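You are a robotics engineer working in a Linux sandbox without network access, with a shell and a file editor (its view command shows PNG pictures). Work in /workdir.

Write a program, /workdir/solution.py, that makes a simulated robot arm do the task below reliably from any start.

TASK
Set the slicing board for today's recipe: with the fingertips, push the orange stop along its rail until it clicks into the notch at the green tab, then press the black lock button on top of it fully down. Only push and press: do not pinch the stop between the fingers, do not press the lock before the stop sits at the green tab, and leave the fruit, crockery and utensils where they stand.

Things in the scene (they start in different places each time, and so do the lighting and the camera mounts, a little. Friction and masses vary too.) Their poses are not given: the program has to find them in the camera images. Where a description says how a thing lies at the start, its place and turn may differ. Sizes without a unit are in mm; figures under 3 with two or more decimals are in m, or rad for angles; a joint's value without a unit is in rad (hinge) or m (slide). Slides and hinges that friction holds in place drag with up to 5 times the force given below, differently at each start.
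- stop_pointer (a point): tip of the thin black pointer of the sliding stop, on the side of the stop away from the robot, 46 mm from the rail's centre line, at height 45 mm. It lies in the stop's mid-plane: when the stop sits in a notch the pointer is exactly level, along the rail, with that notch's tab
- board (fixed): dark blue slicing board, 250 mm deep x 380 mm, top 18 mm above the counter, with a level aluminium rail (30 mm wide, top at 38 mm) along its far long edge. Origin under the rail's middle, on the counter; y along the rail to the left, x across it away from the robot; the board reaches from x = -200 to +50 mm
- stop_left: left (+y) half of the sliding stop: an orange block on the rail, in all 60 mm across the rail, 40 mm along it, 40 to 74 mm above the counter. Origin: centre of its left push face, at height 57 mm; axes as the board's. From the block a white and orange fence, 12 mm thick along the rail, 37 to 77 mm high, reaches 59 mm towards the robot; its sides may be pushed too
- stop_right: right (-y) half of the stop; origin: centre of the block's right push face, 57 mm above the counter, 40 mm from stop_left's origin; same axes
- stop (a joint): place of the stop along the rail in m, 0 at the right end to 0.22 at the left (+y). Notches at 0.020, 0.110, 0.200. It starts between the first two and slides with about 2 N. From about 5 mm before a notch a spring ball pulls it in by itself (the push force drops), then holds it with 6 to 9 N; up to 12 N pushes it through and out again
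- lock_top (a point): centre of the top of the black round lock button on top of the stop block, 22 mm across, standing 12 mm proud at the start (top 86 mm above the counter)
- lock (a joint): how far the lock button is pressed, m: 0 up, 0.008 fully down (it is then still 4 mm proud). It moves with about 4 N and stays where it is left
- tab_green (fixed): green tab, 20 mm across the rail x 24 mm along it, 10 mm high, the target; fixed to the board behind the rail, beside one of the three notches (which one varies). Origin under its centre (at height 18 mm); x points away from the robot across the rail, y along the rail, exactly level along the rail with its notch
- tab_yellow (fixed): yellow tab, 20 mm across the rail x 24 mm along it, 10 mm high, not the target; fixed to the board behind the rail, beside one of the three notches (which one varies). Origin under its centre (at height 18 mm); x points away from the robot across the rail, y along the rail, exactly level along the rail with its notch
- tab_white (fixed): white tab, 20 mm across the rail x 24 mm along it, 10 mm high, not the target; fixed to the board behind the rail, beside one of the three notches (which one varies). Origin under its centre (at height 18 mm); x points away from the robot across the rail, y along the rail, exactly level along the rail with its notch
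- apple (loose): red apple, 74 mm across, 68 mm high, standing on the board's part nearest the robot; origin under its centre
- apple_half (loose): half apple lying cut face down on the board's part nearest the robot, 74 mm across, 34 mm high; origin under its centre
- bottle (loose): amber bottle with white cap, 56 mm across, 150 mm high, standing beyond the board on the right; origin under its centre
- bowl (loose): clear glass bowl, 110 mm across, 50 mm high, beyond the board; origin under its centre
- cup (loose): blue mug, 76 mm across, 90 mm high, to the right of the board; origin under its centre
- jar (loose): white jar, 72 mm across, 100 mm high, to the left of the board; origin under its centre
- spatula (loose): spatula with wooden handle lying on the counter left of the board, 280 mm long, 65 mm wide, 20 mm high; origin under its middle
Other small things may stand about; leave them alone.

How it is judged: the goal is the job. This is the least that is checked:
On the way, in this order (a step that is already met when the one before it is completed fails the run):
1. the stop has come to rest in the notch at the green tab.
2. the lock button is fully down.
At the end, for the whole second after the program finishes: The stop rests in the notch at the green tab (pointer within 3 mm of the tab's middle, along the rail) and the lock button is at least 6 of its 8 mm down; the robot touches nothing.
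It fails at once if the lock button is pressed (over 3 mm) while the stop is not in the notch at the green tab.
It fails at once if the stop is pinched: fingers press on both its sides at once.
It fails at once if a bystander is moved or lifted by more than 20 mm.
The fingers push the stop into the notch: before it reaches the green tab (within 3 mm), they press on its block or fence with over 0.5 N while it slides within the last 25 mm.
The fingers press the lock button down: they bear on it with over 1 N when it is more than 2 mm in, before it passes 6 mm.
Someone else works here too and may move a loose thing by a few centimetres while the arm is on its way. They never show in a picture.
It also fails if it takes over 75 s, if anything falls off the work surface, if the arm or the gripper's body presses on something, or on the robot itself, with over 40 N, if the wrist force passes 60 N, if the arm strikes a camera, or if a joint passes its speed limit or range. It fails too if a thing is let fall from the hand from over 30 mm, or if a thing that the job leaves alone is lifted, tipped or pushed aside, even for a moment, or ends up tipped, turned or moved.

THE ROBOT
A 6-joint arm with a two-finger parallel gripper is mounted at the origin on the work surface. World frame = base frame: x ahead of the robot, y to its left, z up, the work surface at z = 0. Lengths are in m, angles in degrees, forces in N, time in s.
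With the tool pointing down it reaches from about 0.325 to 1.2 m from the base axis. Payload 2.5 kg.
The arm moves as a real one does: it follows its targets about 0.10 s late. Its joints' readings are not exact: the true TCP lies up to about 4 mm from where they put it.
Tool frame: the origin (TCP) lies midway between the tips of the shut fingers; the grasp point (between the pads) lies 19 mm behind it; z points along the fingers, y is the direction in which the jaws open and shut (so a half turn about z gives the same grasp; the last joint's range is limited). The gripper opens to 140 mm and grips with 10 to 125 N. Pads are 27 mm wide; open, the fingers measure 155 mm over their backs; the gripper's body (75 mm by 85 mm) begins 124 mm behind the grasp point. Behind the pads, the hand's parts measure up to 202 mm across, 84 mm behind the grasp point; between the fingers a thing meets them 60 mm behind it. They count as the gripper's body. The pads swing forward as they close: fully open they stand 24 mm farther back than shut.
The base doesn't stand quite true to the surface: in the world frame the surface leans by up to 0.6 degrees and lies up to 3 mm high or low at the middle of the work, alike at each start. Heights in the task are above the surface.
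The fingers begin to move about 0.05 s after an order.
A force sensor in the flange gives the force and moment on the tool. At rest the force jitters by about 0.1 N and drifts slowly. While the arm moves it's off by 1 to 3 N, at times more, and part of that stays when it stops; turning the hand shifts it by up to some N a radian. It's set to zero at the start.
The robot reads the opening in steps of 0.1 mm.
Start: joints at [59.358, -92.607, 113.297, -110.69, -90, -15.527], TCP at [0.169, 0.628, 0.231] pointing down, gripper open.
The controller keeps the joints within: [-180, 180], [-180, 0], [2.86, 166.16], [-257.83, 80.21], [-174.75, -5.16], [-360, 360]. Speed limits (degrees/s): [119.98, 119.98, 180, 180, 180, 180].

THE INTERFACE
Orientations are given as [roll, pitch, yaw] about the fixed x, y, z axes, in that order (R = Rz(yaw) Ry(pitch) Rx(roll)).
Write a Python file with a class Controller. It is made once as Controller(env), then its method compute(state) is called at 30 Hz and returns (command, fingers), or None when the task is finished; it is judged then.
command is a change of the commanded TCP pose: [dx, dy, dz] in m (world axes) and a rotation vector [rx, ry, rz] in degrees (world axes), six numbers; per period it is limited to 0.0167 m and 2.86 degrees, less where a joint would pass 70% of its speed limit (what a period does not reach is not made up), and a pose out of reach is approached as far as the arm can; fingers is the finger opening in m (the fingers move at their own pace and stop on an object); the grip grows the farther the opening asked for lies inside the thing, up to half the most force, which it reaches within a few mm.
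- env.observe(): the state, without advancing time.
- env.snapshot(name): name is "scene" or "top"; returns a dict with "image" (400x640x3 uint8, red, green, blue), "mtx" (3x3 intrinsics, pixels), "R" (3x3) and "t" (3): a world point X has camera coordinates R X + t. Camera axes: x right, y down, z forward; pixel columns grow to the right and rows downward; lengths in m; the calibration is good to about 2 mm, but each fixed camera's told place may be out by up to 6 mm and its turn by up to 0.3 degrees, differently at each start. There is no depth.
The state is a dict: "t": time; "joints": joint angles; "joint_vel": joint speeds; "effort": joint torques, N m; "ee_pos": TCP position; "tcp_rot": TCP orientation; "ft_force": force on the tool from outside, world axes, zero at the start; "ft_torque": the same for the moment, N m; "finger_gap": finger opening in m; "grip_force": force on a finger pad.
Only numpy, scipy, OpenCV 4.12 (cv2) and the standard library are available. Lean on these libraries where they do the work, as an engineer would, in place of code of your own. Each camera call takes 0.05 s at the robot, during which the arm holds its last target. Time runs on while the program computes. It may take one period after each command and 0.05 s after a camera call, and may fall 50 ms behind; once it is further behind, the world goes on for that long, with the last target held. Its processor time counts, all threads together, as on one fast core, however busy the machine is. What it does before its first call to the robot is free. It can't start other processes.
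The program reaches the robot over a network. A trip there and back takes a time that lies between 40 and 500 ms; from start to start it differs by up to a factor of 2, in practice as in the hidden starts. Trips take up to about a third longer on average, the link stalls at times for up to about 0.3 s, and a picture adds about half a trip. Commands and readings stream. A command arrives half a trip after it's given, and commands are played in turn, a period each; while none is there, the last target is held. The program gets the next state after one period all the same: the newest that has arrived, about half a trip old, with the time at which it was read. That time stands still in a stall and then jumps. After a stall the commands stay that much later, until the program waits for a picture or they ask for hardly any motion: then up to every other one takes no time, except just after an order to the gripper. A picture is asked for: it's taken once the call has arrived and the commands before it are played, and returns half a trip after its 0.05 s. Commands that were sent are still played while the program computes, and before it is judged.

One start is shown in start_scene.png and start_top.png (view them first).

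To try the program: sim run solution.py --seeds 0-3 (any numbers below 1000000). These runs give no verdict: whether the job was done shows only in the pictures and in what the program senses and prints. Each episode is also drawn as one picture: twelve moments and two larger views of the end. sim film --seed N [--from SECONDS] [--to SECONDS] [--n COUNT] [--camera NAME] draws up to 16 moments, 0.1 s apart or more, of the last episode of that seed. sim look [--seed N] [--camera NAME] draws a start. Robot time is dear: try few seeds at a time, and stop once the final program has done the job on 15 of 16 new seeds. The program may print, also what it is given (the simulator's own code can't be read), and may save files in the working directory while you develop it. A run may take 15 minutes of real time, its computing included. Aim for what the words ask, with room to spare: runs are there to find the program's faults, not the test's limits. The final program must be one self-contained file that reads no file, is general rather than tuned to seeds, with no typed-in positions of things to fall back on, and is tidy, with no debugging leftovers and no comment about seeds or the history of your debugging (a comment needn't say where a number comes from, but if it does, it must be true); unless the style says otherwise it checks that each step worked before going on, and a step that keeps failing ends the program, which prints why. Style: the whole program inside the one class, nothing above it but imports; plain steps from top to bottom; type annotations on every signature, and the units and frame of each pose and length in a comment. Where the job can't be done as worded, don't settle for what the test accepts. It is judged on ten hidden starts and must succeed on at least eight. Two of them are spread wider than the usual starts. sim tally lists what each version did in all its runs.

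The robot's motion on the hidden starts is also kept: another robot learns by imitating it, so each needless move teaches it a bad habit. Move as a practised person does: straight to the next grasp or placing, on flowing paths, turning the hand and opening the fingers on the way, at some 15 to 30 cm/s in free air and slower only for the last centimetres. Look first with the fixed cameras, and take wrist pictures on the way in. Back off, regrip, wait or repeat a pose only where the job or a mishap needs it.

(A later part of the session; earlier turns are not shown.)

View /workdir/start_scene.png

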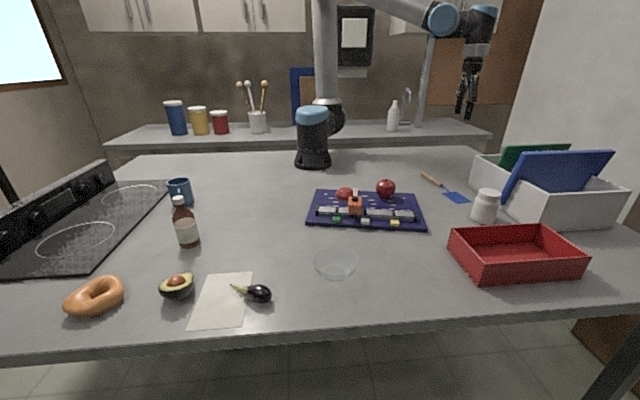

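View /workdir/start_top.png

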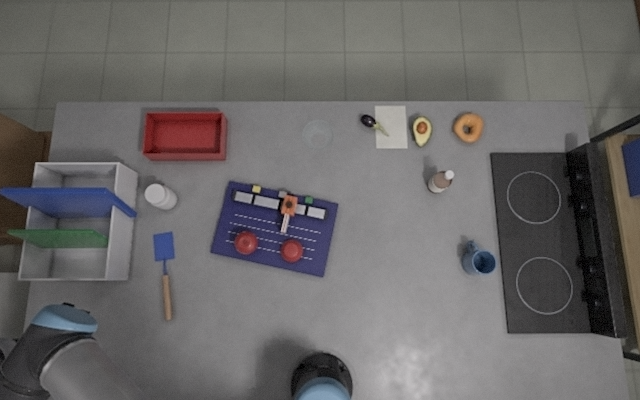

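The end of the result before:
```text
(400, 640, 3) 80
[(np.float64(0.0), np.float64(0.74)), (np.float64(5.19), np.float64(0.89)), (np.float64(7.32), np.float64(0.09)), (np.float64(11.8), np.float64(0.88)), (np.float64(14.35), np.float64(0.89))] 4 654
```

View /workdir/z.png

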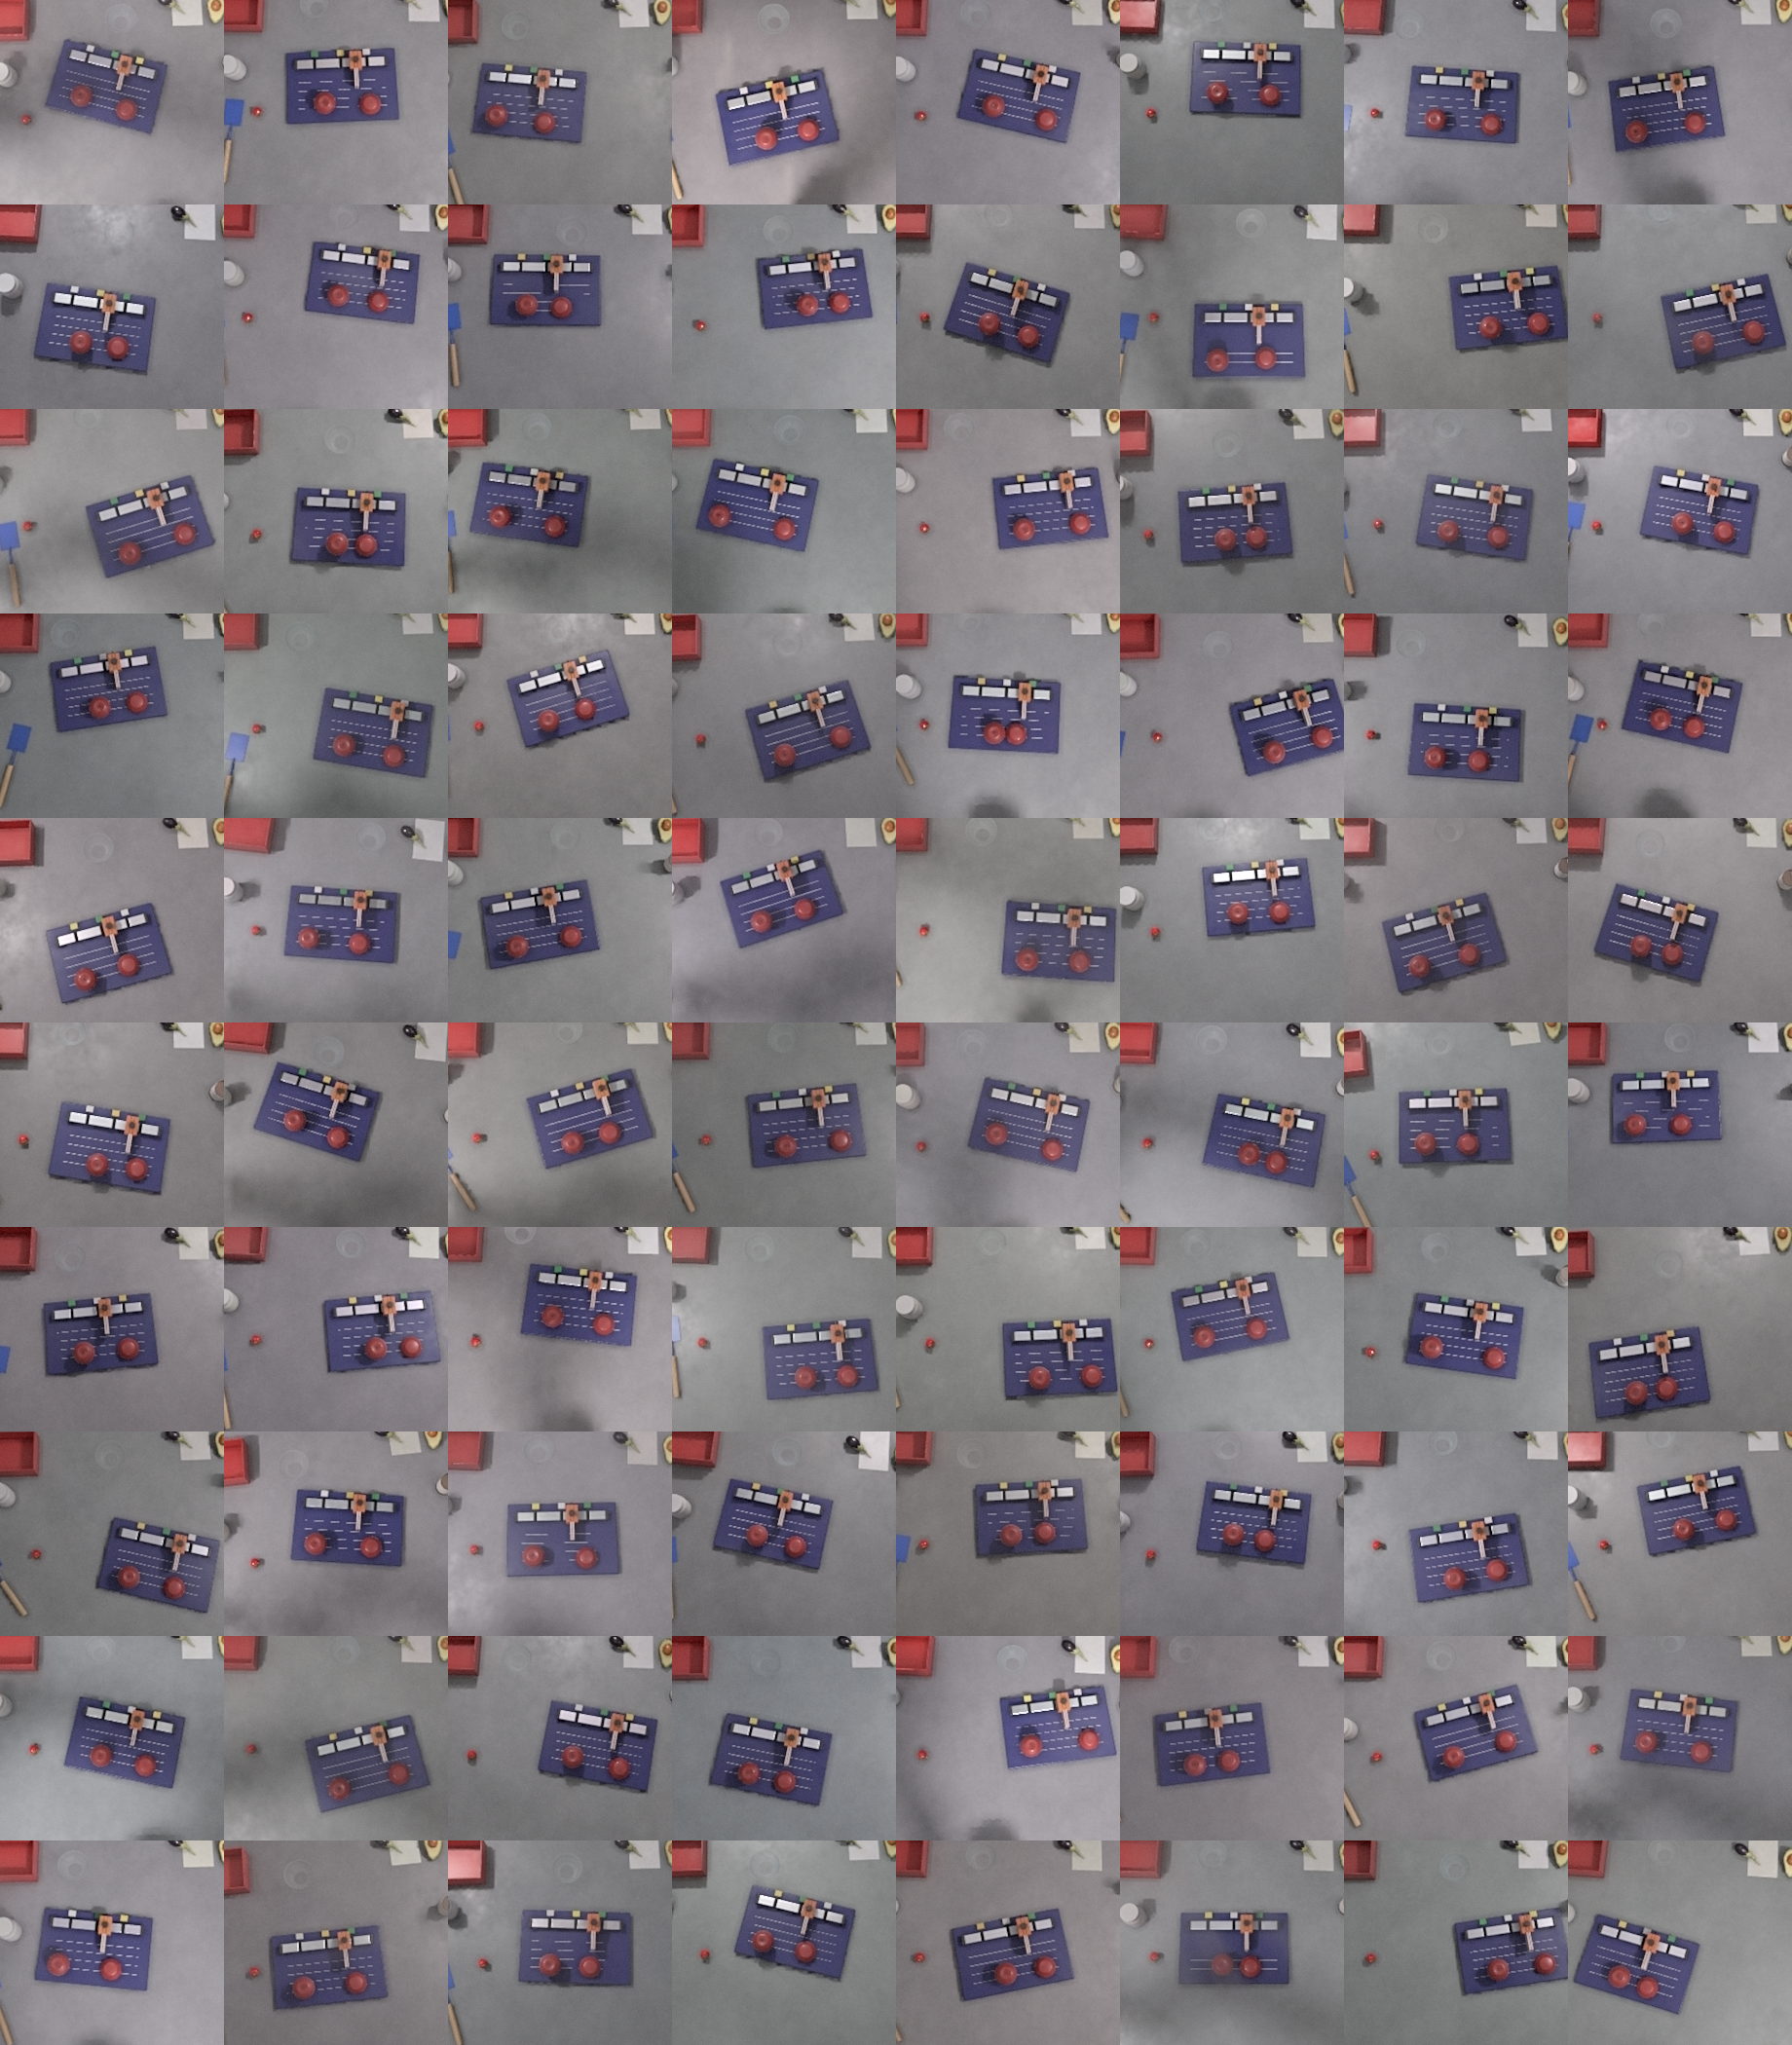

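```bash
cd /workdir; cat > solution.py <<'E'
from collections import deque
from typing import Any, Generator, Optional

import cv2
import numpy as np
from scipy.spatial.transform import Rotation


class Controller:
    """Pushes the stop into the notch at the green tab, then presses its lock button.

    The top camera gives the board, the stop and the green tab; the last millimetres
    are found by touch, with the shut fingertips. Readings arrive late, so a move in
    contact is only ever commanded as far as what has been felt shows to be safe.

    Lengths are in m, forces in N, times in s. World frame: the robot's base. Board
    frame: origin under the rail's middle, x across the rail away from the robot,
    y along it to the left, z up. A board pose is (x, y in m, yaw in rad), world frame.
    """

    # A step yields one command per period: TCP shift (m) and turn (degrees), world axes.
    Step = Generator[np.ndarray, None, Any]

    PERIOD = 1 / 30                     # s
    UP = np.array([0.0, 0.0, 1.0])      # unit vector, world and board frame
    TRIES = 3

    # The slicing board: m, board frame.
    BOARD_SIZE = (0.250, 0.380)         # across and along the rail
    BOARD_CENTRE_X = -0.075
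    BOARD_TOP = 0.018
    RAIL_TOP = 0.038
    TAB_X = 0.035
    TAB_TOP = 0.028
    NOTCHES_Y = (-0.090, 0.0, 0.090)
    NOTCH_REACH = 0.006                 # the push force starts to fall this far before a notch
    STOP_HALF = 0.020                   # half the block's length along the rail
    STOP_TOP = 0.074
    BUTTON_TOP = 0.086
    BUTTON_TRAVEL = 0.008

    # The hand.
    FINGER_HALF = 0.0075                # m, TCP to the back of a shut fingertip
    LEVER = 0.335                       # m, force sensor to the fingertips
    ARM_STIFFNESS = 40e3                # N/m, of the arm against a push from below

    # The motion: heights of the TCP and gaps in m, world frame.
    CARRY_Z = 0.170
    HOP_Z = 0.106                       # passes over the raised button
    FREE_Z = 0.095                      # above this the fingertips touch nothing
    PUSH_Z = 0.057
    CLEARANCE = 0.022                   # fingertip to stop on the way down
    TRAVEL_SPEED = 0.28                 # m/s
    TOUCH_SPEED = 0.04                  # m/s
    SLIDE_SPEED = 0.09                  # m/s
    PRESS_SPEED = 0.02                  # m/s
    SEAT_SPEED = 0.0008                 # m/s, onto the button's hard end
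    ACCELERATION = 0.6                  # m/s^2

    def __init__(self, env: Any) -> None:
        self.env = env
        self.state = env.observe()
        self.home = np.array(self.state["ee_pos"])      # m, world; out of the top camera's way
        self.target = self.home.copy()                  # commanded TCP position, m, world
        self.attitude = Rotation.from_euler("xyz", self.state["tcp_rot"], degrees=True)  # world
        self.free_wrenches = deque([np.zeros(6)], maxlen=9)     # N and N m, world axes
        self.steps = self.job()

    def compute(self, state: dict) -> Optional[tuple[np.ndarray, float]]:
        self.state = state
        if state["ee_pos"][2] > self.FREE_Z:
            self.free_wrenches.append(np.r_[state["ft_force"], state["ft_torque"]])
        command = next(self.steps, None)
        return None if command is None else (command, 0.0)

    # ------------------------------------------------------------------ the job

    def job(self) -> Step:
        try:
            button = yield from self.set_stop()
            yield from self.press_lock(button)
            print("Done: the stop is in the notch at the green tab and the lock is down.")
        except RuntimeError as reason:
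            print(f"Gave up: {reason}.")
        if self.target[2] < self.CARRY_Z:
            yield from self.follow([self.at_height(self.target, self.CARRY_Z)])

    def set_stop(self) -> Step:
        """Brings the stop to the green tab and the fingertips over its button.

        Returns the button's place (m, world).
        """
        for _ in range(self.TRIES):
            # 1. Find the board, the stop and the green tab.
            board, stop_y, notch_y = self.look()
            distance = abs(notch_y - stop_y)
            print(f"The stop is {1000 * distance:.1f} mm from the notch at the green tab.")
            # Pointing down, jaws along the rail: the pads' width lies across the button.
            attitude = Rotation.from_euler("xyz", [np.pi, 0.0, board[2]])

            # A push whose click went unnoticed may have done the job all the same.
            if distance < 0.002:
                button = self.to_world(board, np.array([0.0, stop_y, self.FREE_Z]))
                yield from self.follow([self.at_height(button, self.CARRY_Z), button],
                                       0.06, self.PRESS_SPEED, attitude)
                return button

            # 2. Come down beside the stop, on the side away from the green tab.
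            side = np.sign(notch_y - stop_y)
            along = side * np.array([-np.sin(board[2]), np.cos(board[2]), 0.0])  # unit, world
            reach = self.STOP_HALF + self.FINGER_HALF       # m, TCP to the stop's middle in a push
            stop = self.to_world(board, np.array([0.0, stop_y, self.PUSH_Z]))
            beside = stop - (reach + self.CLEARANCE) * along
            yield from self.follow(
                [self.at_height(beside, self.CARRY_Z), beside, beside + 0.010 * along],
                0.07, self.TOUCH_SPEED, attitude)

            # 3. Push it until it clicks in.
            clicked = yield from self.push_stop(along, distance)
            clear = self.target - 0.006 * along + 0.012 * self.UP

            # 4. Hop onto the button, or else clear the camera's view and look again.
            if clicked:
                button = self.at_height(self.target + reach * along, self.FREE_Z)
                yield from self.follow(
                    [clear, self.at_height(clear, self.HOP_Z), self.at_height(button, self.HOP_Z),
                     button], 0.016, self.PRESS_SPEED)
                return button
            print("No click was felt; looking again.")
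            yield from self.follow([clear, self.at_height(clear, self.CARRY_Z), self.home], 0.06)
        raise RuntimeError("the stop does not click into the notch at the green tab")

    def push_stop(self, along: np.ndarray, distance: float) -> Step:
        """Slides the stop `distance` (m) along a unit vector (world); returns if it clicked in.

        Places are TCP positions along the push, in m from where this step begins.
        """
        start = self.target.copy()
        places, loads = [], []          # m, N
        sent, speed = 0.0, self.TOUCH_SPEED
        deadline = self.state["t"] + 12.0
        while self.state["t"] < deadline:
            # The moment shows the push force with far less noise than the force reading.
            places.append((self.state["ee_pos"] - start) @ along)
            loads.append(self.wrench()[3:] @ np.cross(self.UP, along) / self.LEVER)
            if loads[-1] > 30.0:
                return False
            touch = self.first_run(np.array(loads) > 0.8)

            if touch is None:
                if places[-1] > 2 * self.CLEARANCE:
                    return False
                goal, top_speed = max(places[-1], 0.0) + distance, self.TOUCH_SPEED
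            else:
                # The finger met the stop between two readings, which brackets the notch.
                nearest = places[max(touch - 1, 0)] + distance
                farthest = places[touch] + distance
                goal, felt = self.feel_notch(np.array(places[touch:]), np.array(loads[touch:]),
                                             nearest)
                goal, top_speed = min(goal, farthest + 0.005), self.SLIDE_SPEED
                if sent >= goal and places[-1] > goal - 0.001:
                    return felt

            speed = min(top_speed, speed + self.ACCELERATION * self.PERIOD,
                        0.008 + max(goal - sent, 0.0) / 0.35)
            sent = max(sent, min(sent + speed * self.PERIOD, goal))
            yield self.move_to(start + sent * along)
        return False

    def feel_notch(self, places: np.ndarray, loads: np.ndarray,
                   expected: float) -> tuple[float, bool]:
        """Returns how far the push may go, and if that is a notch's middle that was felt.

        Places are in m along the push, loads in N. The spring ball makes the load fall
        steadily up to the notch's middle, where it jumps above the sliding load.
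        """
        near = places > expected - self.NOTCH_REACH - 0.005
        if near.all():
            return expected, False      # too short a run to learn the sliding load
        if not near.any():
            return expected - 0.003, False
        drag = np.median(loads[~near][-8:])
        first = int(np.argmax(near)) - 1
        places, drops = places[first:], drag - loads[first:]

        dipped = np.maximum.accumulate(drops) > 1.2
        past = dipped & (drops < -1.5)
        if past.any():
            return places[np.argmax(past)], True
        sliding = int(np.max(np.flatnonzero(drops < 0.7), initial=0))
        middle = places[sliding] + self.NOTCH_REACH - 0.001
        if sliding == len(places) - 1:
            return max(middle, expected - 0.003), False
        inside = drops[sliding + 1] / 900.0     # m; the load falls by about 0.9 N a millimetre
        return max(middle, places[sliding + 1] + self.NOTCH_REACH - inside), bool(dipped[-1])

    def press_lock(self, button: np.ndarray) -> Step:
        """Presses the button (m, world) straight down until its hard end is felt."""
        heights, loads, pressing = [], [], []       # m (world), N, in contact or not
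        top = self.FREE_Z       # m, world: the lowest height at which the button was not yet felt
        z = self.target[2]      # m, world: the commanded height
        deadline = self.state["t"] + 15.0
        while self.state["t"] < deadline:
            position, wrench = self.state["ee_pos"], self.wrench()
            if np.linalg.norm((position - button)[:2]) < 0.004:
                heights.append(position[2])
                loads.append(wrench[2])
                pressing.append(wrench[2] > 2.5 or np.linalg.norm(wrench[3:]) > 0.25)
            touch = self.first_run(np.array(pressing))

            if touch is None:
                if heights and not pressing[-1]:
                    top = min(top, heights[-1])
                if top < self.STOP_TOP + 0.002:
                    raise RuntimeError("the lock button was not felt where it was seen")
                floor = max(top - self.BUTTON_TRAVEL, self.STOP_TOP)
                z = min(z, max(z - self.PRESS_SPEED * self.PERIOD, floor))
            else:
                drag, travel = np.median(loads[touch:]), top - heights[-1]
                if loads[-1] > min(drag + 6.0, 32.0) and travel > self.BUTTON_TRAVEL - 0.0005:
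                    print(f"The lock went down {1000 * travel:.1f} mm to its hard end.")
                    return
                if loads[-1] > 35.0:
                    raise RuntimeError(f"the lock jams after {1000 * travel:.1f} mm")
                if heights[-1] < heights[touch] - self.BUTTON_TRAVEL - 0.002:
                    raise RuntimeError("the lock button's hard end was not felt")
                floor = top - self.BUTTON_TRAVEL - min(drag, 20.0) / self.ARM_STIFFNESS
                z = min(z - self.SEAT_SPEED * self.PERIOD,
                        max(z - self.PRESS_SPEED * self.PERIOD, floor))
            yield self.move_to(self.at_height(button, z))
        raise RuntimeError("pressing the lock takes too long")

    # -------------------------------------------------------------------- seeing

    def look(self) -> tuple[np.ndarray, float, float]:
        """Returns the board pose and the y of the stop and of the green notch (m, board frame)."""
        for _ in range(self.TRIES):
            shot = self.env.snapshot("top")
            board = self.find_board(shot)
            stop_y = None if board is None else self.find_stop(shot, board)
            if stop_y is None:
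                missing = "board" if board is None else "stop"
                continue
            notch_y = self.find_green_notch(shot, board)
            if notch_y is None:         # the stop can hide a tab from above
                notch_y = self.find_green_notch(self.env.snapshot("scene"), board)
            if notch_y is not None:
                return board, stop_y, notch_y + self.notch_offset(shot, board, stop_y)
            missing = "green tab"
        raise RuntimeError(f"the {missing} cannot be found in the pictures")

    def find_board(self, shot: dict) -> Optional[np.ndarray]:
        """Returns the pose of the dark blue rectangle that has the board's size."""
        red, green, blue = cv2.split(cv2.GaussianBlur(shot["image"].astype(np.float32), (0, 0), 0.8))
        blueness = (blue - np.maximum(red, green)) / (red + green + blue + 30.0)
        blueness = cv2.resize(blueness, None, fx=2, fy=2)
        best, best_misfit = None, 0.020     # m
        for level in (0.03, 0.045, 0.06, 0.08):
            outlines, _ = cv2.findContours((blueness > level).astype(np.uint8),
                                           cv2.RETR_EXTERNAL, cv2.CHAIN_APPROX_SIMPLE)
            for outline in outlines:
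                if cv2.contourArea(outline) < 8000:
                    continue
                points = self.unproject(shot, outline[:, 0] / 2 - 0.25, self.BOARD_TOP)
                (x, y), size, angle = cv2.minAreaRect(points[:, :2].astype(np.float32))
                misfit = np.abs(np.sort(size) - self.BOARD_SIZE).max()
                if misfit < best_misfit:
                    across = angle if size[0] < size[1] else angle + 90.0
                    yaw = np.radians((across + 90.0) % 180.0 - 90.0)    # away from the robot
                    best = np.array([x - self.BOARD_CENTRE_X * np.cos(yaw),
                                     y - self.BOARD_CENTRE_X * np.sin(yaw), yaw])
                    best_misfit = misfit
        return best

    def find_stop(self, shot: dict, board: np.ndarray) -> Optional[float]:
        """Returns the y (m, board frame) of the black button on the orange block."""
        points, colours = self.sample(shot, board, (0.0, 0.0, self.STOP_TOP), (0.022, 0.150))
        red, green, blue = colours.T
        orange = (red > 1.25 * green) & (green > 1.1 * blue)
        if orange.sum() < 500:
            return None
        stop_y = float(np.median(points[orange, 1]))
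        centre = np.array([0.0, stop_y, self.BUTTON_TOP - 0.003])
        for _ in range(4):
            points, colours = self.sample(shot, board, centre, (0.015, 0.015))
            red = colours[:, 0]
            dark = np.clip(np.percentile(red, [5, 90]).mean() - red, 0.0, None)
            dark *= np.linalg.norm(points - centre, axis=1) < 0.015
            centre = np.average(points, axis=0, weights=dark + 1e-6)
        return float(centre[1]) if abs(centre[1] - stop_y) < 0.008 else None

    def find_green_notch(self, shot: dict, board: np.ndarray) -> Optional[float]:
        """Returns the y (m, board frame) of the one notch that has a green tab beside it."""
        areas = []      # mm^2
        for notch_y in self.NOTCHES_Y:
            _, colours = self.sample(shot, board, (self.TAB_X, notch_y, self.TAB_TOP), (0.025, 0.030))
            red, green, blue = colours.T
            areas.append(np.sum((green > 1.22 * red + 5.0) & (green > 1.08 * blue)))
        runner_up, most = sorted(areas)[-2:]
        return self.NOTCHES_Y[int(np.argmax(areas))] if most > 60 + 3 * runner_up else None

    def notch_offset(self, shot: dict, board: np.ndarray, stop_y: float) -> float:
        """Returns how far (m, board y) the rail's black notch marks lie from where `board` puts them."""
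        offsets = []
        for notch_y in self.NOTCHES_Y:
            if abs(notch_y - stop_y) > self.STOP_HALF + 0.020:
                points, colours = self.sample(shot, board, (0.0, notch_y, self.RAIL_TOP), (0.009, 0.010))
                grey = colours.mean(axis=1)
                dark = np.clip(np.percentile(grey, [5, 70]).mean() - grey, 0.0, None)
                offsets.append(np.average(points[:, 1], weights=dark + 1e-6) - notch_y)
        return float(np.mean(offsets))

    def sample(self, shot: dict, board: np.ndarray, centre: Any,
               half: tuple[float, float]) -> tuple[np.ndarray, np.ndarray]:
        """Returns a level 1 mm grid of points (m, board frame) about `centre`, and their colours."""
        x, y = np.meshgrid(*(np.linspace(-h, h, round(2000 * h) + 1) for h in half))
        points = np.stack([x, y, np.zeros_like(x)], axis=-1) + centre
        rays = (self.to_world(board, points) @ shot["R"].T + shot["t"]) @ shot["mtx"].T
        pixels = (rays[..., :2] / rays[..., 2:]).astype(np.float32)
        colours = cv2.remap(shot["image"], pixels, None, cv2.INTER_LINEAR)
        return points.reshape(-1, 3), colours.reshape(-1, 3).astype(float)

    @staticmethod
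    def unproject(shot: dict, pixels: np.ndarray, height: float) -> np.ndarray:
        """Returns the points (m, world) at `height` (m, world) that the pixels show."""
        eye = -shot["R"].T @ shot["t"]
        rays = np.c_[pixels, np.ones(len(pixels))] @ np.linalg.inv(shot["mtx"]).T @ shot["R"]
        return eye + rays * (height - eye[2]) / rays[:, 2:]

    @staticmethod
    def to_world(board: np.ndarray, points: np.ndarray) -> np.ndarray:
        """Takes points (m) from the board frame to the world frame."""
        return points @ Rotation.from_euler("z", board[2]).as_matrix().T + [board[0], board[1], 0.0]

    # -------------------------------------------------------- moving and feeling

    def follow(self, corners: list[np.ndarray], rounding: float = 0.0, end_speed: float = 0.0,
               attitude: Optional[Rotation] = None) -> Step:
        """Moves from rest through `corners` (m, world), each rounded over up to `rounding` (m).

        It ends at `end_speed` (m/s) and turns the hand to `attitude` (world) on the way.
        """
        # The path: straight legs joined by parabolas, resampled every half millimetre or less.
        corners = [self.target] + corners
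        path = [corners[0]]
        u = np.linspace(0.0, 1.0, 200)[:, None]
        for i in range(1, len(corners) - 1):
            back, ahead = path[-1] - corners[i], corners[i + 1] - corners[i]
            share = 0.95 if i == len(corners) - 2 else 0.6
            back = back * min(rounding / np.linalg.norm(back), 0.95)
            ahead = ahead * min(rounding / np.linalg.norm(ahead), share)
            path.extend(corners[i] + (1 - u) ** 2 * back + u ** 2 * ahead)
        path = np.array(path + [corners[-1]])
        lengths = np.r_[0.0, np.cumsum(np.linalg.norm(np.diff(path, axis=0), axis=1))]
        arc, pitch = np.linspace(0.0, lengths[-1], int(lengths[-1] / 0.0005) + 3, retstep=True)
        path = np.column_stack([np.interp(arc, lengths, axis) for axis in path.T])

        # The pace: as fast as the bends and the two ends allow.
        bend = np.linalg.norm(np.gradient(np.gradient(path, pitch, axis=0), pitch, axis=0), axis=1)
        squares = np.minimum(self.TRAVEL_SPEED ** 2, self.ACCELERATION / (bend + 1e-6))
        squares[[0, -1]] = 0.0, end_speed ** 2
        gain = 2 * self.ACCELERATION * arc
        squares = np.minimum.accumulate(squares - gain) + gain
        squares = np.minimum.accumulate((squares + gain)[::-1])[::-1] - gain
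        speeds = np.sqrt(np.maximum(squares, 0.0))
        times = np.r_[0.0, np.cumsum(2 * pitch / (speeds[:-1] + speeds[1:]))]

        # The turn is over before the last part of the way.
        turn = np.zeros(3)      # degrees, world axes
        if attitude is not None:
            turn = (attitude * self.attitude.inv()).as_rotvec(degrees=True)
            self.attitude = attitude
        ticks = np.linspace(0.0, times[-1], int(times[-1] / self.PERIOD) + 2)
        turned = 0.5 - 0.5 * np.cos(np.pi * np.minimum(ticks / (0.75 * times[-1]), 1.0))
        for tick, part in zip(ticks[1:], np.diff(turned)):
            point = np.array([np.interp(tick, times, axis) for axis in path.T])
            yield self.move_to(point, part * turn)

    def move_to(self, point: np.ndarray, turn: Any = (0.0, 0.0, 0.0)) -> np.ndarray:
        """Returns the command to `point` (m, world) with a `turn` (degrees, world axes)."""
        shift, self.target = point - self.target, point
        return np.r_[shift, turn]

    def wrench(self) -> np.ndarray:
        """Returns the force (N) and moment (N m) on the tool, world axes, less those in free air."""
        reading = np.r_[self.state["ft_force"], self.state["ft_torque"]]
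        return reading - np.median(self.free_wrenches, axis=0)

    @staticmethod
    def first_run(flags: np.ndarray) -> Optional[int]:
        """Returns the index at which three true flags in a row first begin."""
        runs = np.flatnonzero(flags[:-2] * flags[1:-1] * flags[2:])
        return int(runs[0]) if len(runs) else None

    @staticmethod
    def at_height(point: np.ndarray, height: float) -> np.ndarray:
        """Returns `point` (m, world) moved straight up or down to `height` (m, world)."""
        return np.array([point[0], point[1], height])
E
cat > vt.py <<'E'
import cv2,numpy as np,glob,pickle,time
from solution import Controller as C
c=C.__new__(C)
D=[pickle.load(open(f'data/c{i}.pkl','rb')) for i in range(6)]
shots=[d['top'] for d in D]
for f in sorted(glob.glob('tops/*.png')):
    s=dict(D[0]['top']);s['image']=np.ascontiguousarray(cv2.imread(f)[...,::-1]);s['t']=-s['R']@[.32,0,1.27];shots.append(s)
tiles=[]
for i,s in enumerate(shots):
    t=time.process_time();b=c.find_board(s)
    if b is None: print(i,'NO BOARD');continue
    y=c.find_stop(s,b);g=c.find_green_notch(s,b);o=c.notch_offset(s,b,y) if y is not None else 9
    t=time.process_time()-t
    ar=[]
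    for n in c.NOTCHES_Y:
        r,gg,bl=c.sample(s,b,(c.TAB_X,n,c.TAB_TOP),(.025,.03))[1].T;ar.append(int(np.sum((gg>1.22*r+5)&(gg>1.08*bl))))
    print(i,np.round(b,3),y and round(y*1e3,1),g,round(o*1e3,1),ar,round(t,3),c.find_green_notch(D[i]['scene'],b) if i<6 else '')
    p,col=c.sample(s,b,(0,0,.083),(.05,.13));im=col.reshape(261,101,3).transpose(1,0,2)[::-1,::-1,::-1].astype(np.uint8).copy()
    if y is not None: cv2.circle(im,(round(130-y*1e3),50),12,(255,255,0),1)
    if g is not None: cv2.circle(im,(round(130-g*1e3),5),3,(0,0,255),-1)
    tiles.append(im)
tiles+=[tiles[0]*0]*(-len(tiles)%7)
cv2.imwrite('z.png',np.vstack([np.hstack(tiles[r:r+7]) for r in range(0,len(tiles),7)]))
E
python3 vt.py
```

View /workdir/z.png

```text
0 [ 0.654 -0.056 -0.245] -37.5 0.0 1.7 [0, 259, 0] 0.022 0.0
1 [0.507 0.144 0.268] -57.6 -0.09 0.3 [268, 0, 0] 0.015 None
2 [ 0.494 -0.07  -0.291] -44.0 0.0 -0.4 [0, 455, 0] 0.024 0.0
3 [0.505 0.048 0.051] -39.0 0.09 0.8 [0, 0, 341] 0.016 0.09
4 [ 0.573  0.149 -0.134] -44.4 0.0 1.7 [0, 390, 0] 0.013 0.0
5 [ 0.62   0.077 -0.252] -27.6 -0.09 -0.6 [393, 0, 0] 0.017 None
6 [ 0.635  0.004 -0.358] -44.5 0.0 0.7 [0, 215, 0] 0.014 
7 [ 0.635 -0.011 -0.058] -50.3 0.09 0.6 [0, 0, 307] 0.016 
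8 [ 0.588  0.106 -0.193] -40.0 None -1.1 [0, 59, 0] 0.016 
9 [0.53  0.058 0.124] -28.4 -0.09 -0.0 [533, 0, 0] 0.018 
10 [ 0.596 -0.046 -0.332] -57.4 0.0 -2.3 [0, 200, 0] 0.017 
11 [ 0.657 -0.05  -0.133] -45.6 0.09 1.5 [0, 0, 63] 0.017 
12 [ 0.569 -0.018 -0.167] -48.2 0.0 2.3 [0, 273, 0] 0.015 
13 [0.563 0.072 0.047] -51.5 -0.09 -0.6 [381, 0, 0] 0.016 
14 [ 0.511  0.063 -0.243] -37.7 -0.09 0.2 [198, 0, 0] 0.016 
15 [ 0.655 -0.101 -0.222] -62.5 None -2.2 [0, 0, 0] 0.016 
16 [ 0.642  0.054 -0.112] -38.2 0.0 -3.1 [0, 255, 0] 0.017 
17 [ 0.633 -0.093  0.003] -41.1 0.09 -1.6 [0, 0, 206] 0.015 
18 [ 0.556 -0.006 -0.397] -26.3 None 1.1 [0, 8, 0] 0.015 
19 [ 0.458 -0.035 -0.101] -33.6 0.09 -0.5 [0, 0, 283] 0.017 
20 [ 0.559 -0.161  0.009] -27.5 0.0 0.8 [0, 310, 0] 0.017 
21 [ 0.516 -0.116  0.11 ] -30.3 0.09 0.3 [0, 0, 381] 0.015 
22 [ 0.515 -0.091  0.195] -42.6 0.09 0.4 [0, 0, 173] 0.016 
23 [ 0.52  -0.035 -0.161] -51.5 -0.09 0.5 [315, 0, 0] 0.016 
24 [ 0.613  0.103 -0.242] -39.3 0.09 1.6 [0, 0, 419] 0.016 
25 [ 0.609  0.084 -0.307] -56.3 -0.09 1.5 [484, 0, 0] 0.016 
26 [ 0.577 -0.126  0.007] -62.3 0.0 -2.0 [0, 304, 0] 0.016 
27 [ 0.541  0.012 -0.02 ] -54.8 0.09 0.1 [0, 0, 370] 0.017 
28 [ 0.55  -0.064 -0.247] -61.2 None -0.2 [0, 0, 5] 0.014 
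29 [ 0.573 -0.072 -0.288] -33.8 -0.09 0.8 [269, 0, 0] 0.016 
30 [0.676 0.029 0.06 ] -35.3 0.09 -0.9 [0, 0, 360] 0.016 
31 [ 0.507 -0.126 -0.266] -65.9 0.09 1.2 [0, 0, 194] 0.016 
32 [ 0.637 -0.001  0.196] -34.4 None 0.1 [0, 0, 0] 0.014 
33 [ 0.523 -0.044  0.19 ] -47.2 0.0 0.0 [0, 115, 0] 0.017 
34 [ 0.584  0.017 -0.155] -64.4 None -1.2 [48, 0, 0] 0.018 
35 [ 0.521 -0.17   0.162] -50.2 -0.09 -0.8 [204, 0, 0] 0.017 
36 [ 0.486 -0.018 -0.164] -51.6 0.0 0.8 [0, 329, 0] 0.019 
37 [ 0.609 -0.018 -0.32 ] -59.1 None 0.4 [47, 0, 0] 0.015 
38 [0.47  0.053 0.173] -26.6 0.0 1.1 [0, 66, 0] 0.016 
39 [ 0.563 -0.013 -0.172] -59.7 0.0 1.3 [0, 210, 0] 0.015 
40 [0.574 0.096 0.077] -48.2 -0.09 -2.2 [317, 0, 0] 0.015 
41 [0.657 0.037 0.222] -40.1 0.09 1.7 [0, 0, 286] 0.017 
42 [ 0.488 -0.163 -0.17 ] -41.2 None -1.6 [0, 9, 0] 0.015 
43 [ 0.651 -0.081 -0.004] -53.0 0.09 -0.6 [0, 0, 110] 0.015 
44 [0.509 0.081 0.184] -33.5 None 0.7 [0, 0, 0] 0.015 
45 [ 0.541  0.073 -0.382] -62.0 0.09 0.1 [0, 0, 323] 0.015 
46 [ 0.501  0.013 -0.262] -62.5 -0.09 -0.1 [102, 0, 0] 0.014 
47 [ 0.629  0.049 -0.407] -61.4 0.09 2.2 [0, 0, 432] 0.015 
48 [ 0.591 -0.072  0.188] -63.5 None 2.7 [0, 0, 0] 0.017 
49 [ 0.57  -0.055  0.007] -50.1 0.09 -1.4 [0, 0, 277] 0.019 
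50 [ 0.571 -0.08  -0.323] -62.5 0.09 -1.0 [0, 0, 88] 0.018 
51 [ 0.513 -0.112 -0.305] -57.3 0.0 0.6 [0, 412, 0] 0.015 
52 [ 0.576  0.02  -0.067] -41.0 0.09 1.3 [0, 0, 80] 0.015 
53 [ 0.648  0.056 -0.06 ] -28.3 0.09 -0.9 [0, 0, 369] 0.016 
54 [ 0.567  0.061 -0.001] -25.3 0.09 -0.7 [0, 0, 342] 0.015 
55 [ 0.556 -0.136 -0.014] -31.5 None -3.6 [0, 0, 0] 0.021 
56 [ 0.659 -0.075 -0.221] -43.4 0.09 -0.8 [0, 0, 598] 0.019 
57 [ 0.467 -0.094 -0.017] -63.9 0.0 -0.0 [0, 164, 0] 0.016 
58 [ 0.464 -0.15  -0.054] -31.6 0.09 -0.3 [0, 0, 347] 0.018 
59 [0.628 0.03  0.101] -62.3 0.09 -1.7 [0, 0, 462] 0.016 
60 [ 0.552 -0.03  -0.239] -38.4 0.09 -1.5 [0, 0, 371] 0.015 
61 [0.444 0.14  0.047] -58.3 0.0 2.1 [0, 330, 0] 0.016 
62 [ 0.455 -0.155 -0.331] -47.7 0.0 -2.6 [0, 221, 0] 0.018 
63 [ 0.596 -0.039 -0.161] -33.3 -0.09 1.2 [437, 0, 0] 0.017 
64 [ 0.56   0.005 -0.077] -34.6 -0.09 1.5 [80, 0, 0] 0.018 
65 [ 0.616  0.027 -0.319] -26.8 None -0.3 [0, 0, 0] 0.016 
66 [ 0.631 -0.069 -0.046] -48.4 0.0 -2.3 [0, 167, 0] 0.018 
67 [ 0.61  -0.081 -0.232] -61.9 0.09 -0.0 [0, 0, 158] 0.016 
68 [ 0.495 -0.012  0.057] -49.2 0.09 2.7 [0, 0, 264] 0.019 
69 [ 0.657 -0.039  0.103] -30.1 0.09 1.7 [0, 0, 131] 0.017 
70 [ 0.56  -0.048 -0.311] -26.2 0.09 0.1 [0, 0, 423] 0.019 
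71 [ 0.484 -0.067  0.141] -57.9 None 0.6 [0, 0, 0] 0.019 
72 [ 0.539 -0.133 -0.291] -46.3 0.0 0.2 [0, 190, 0] 0.018 
73 [ 0.51   0.045 -0.301] -53.4 0.0 -1.2 [0, 314, 0] 0.018 
74 [ 0.602 -0.153  0.028] -26.9 0.0 -0.8 [0, 264, 0] 0.018 
75 [0.566 0.092 0.024] -24.5 -0.09 -0.8 [88, 0, 0] 0.018 
76 [ 0.591 -0.037  0.167] -59.5 None -2.1 [0, 0, 0] 0.02 
77 [ 0.606 -0.    -0.221] -26.2 -0.09 0.7 [307, 0, 0] 0.02 
78 [ 0.563  0.065 -0.199] -29.7 None 0.6 [0, 7, 0] 0.019 
79 [0.499 0.053 0.006] -62.1 None -1.5 [21, 0, 0] 0.017 
80 [ 0.557 -0.043 -0.127] -59.4 -0.09 1.3 [78, 0, 0] 0.017 
81 [ 0.61  -0.05  -0.341] -28.9 None 0.8 [0, 0, 0] 0.019 
82 [0.538 0.016 0.095] -54.6 -0.09 -2.6 [163, 0, 0] 0.019 
83 [ 0.559  0.005 -0.097] -43.0 None 1.3 [0, 0, 0] 0.017 
84 [ 0.533 -0.171  0.059] -48.9 0.09 -2.2 [0, 0, 356] 0.017 
85 [ 0.519  0.143 -0.39 ] -32.8 -0.09 -1.0 [248, 0, 0] 0.019
```

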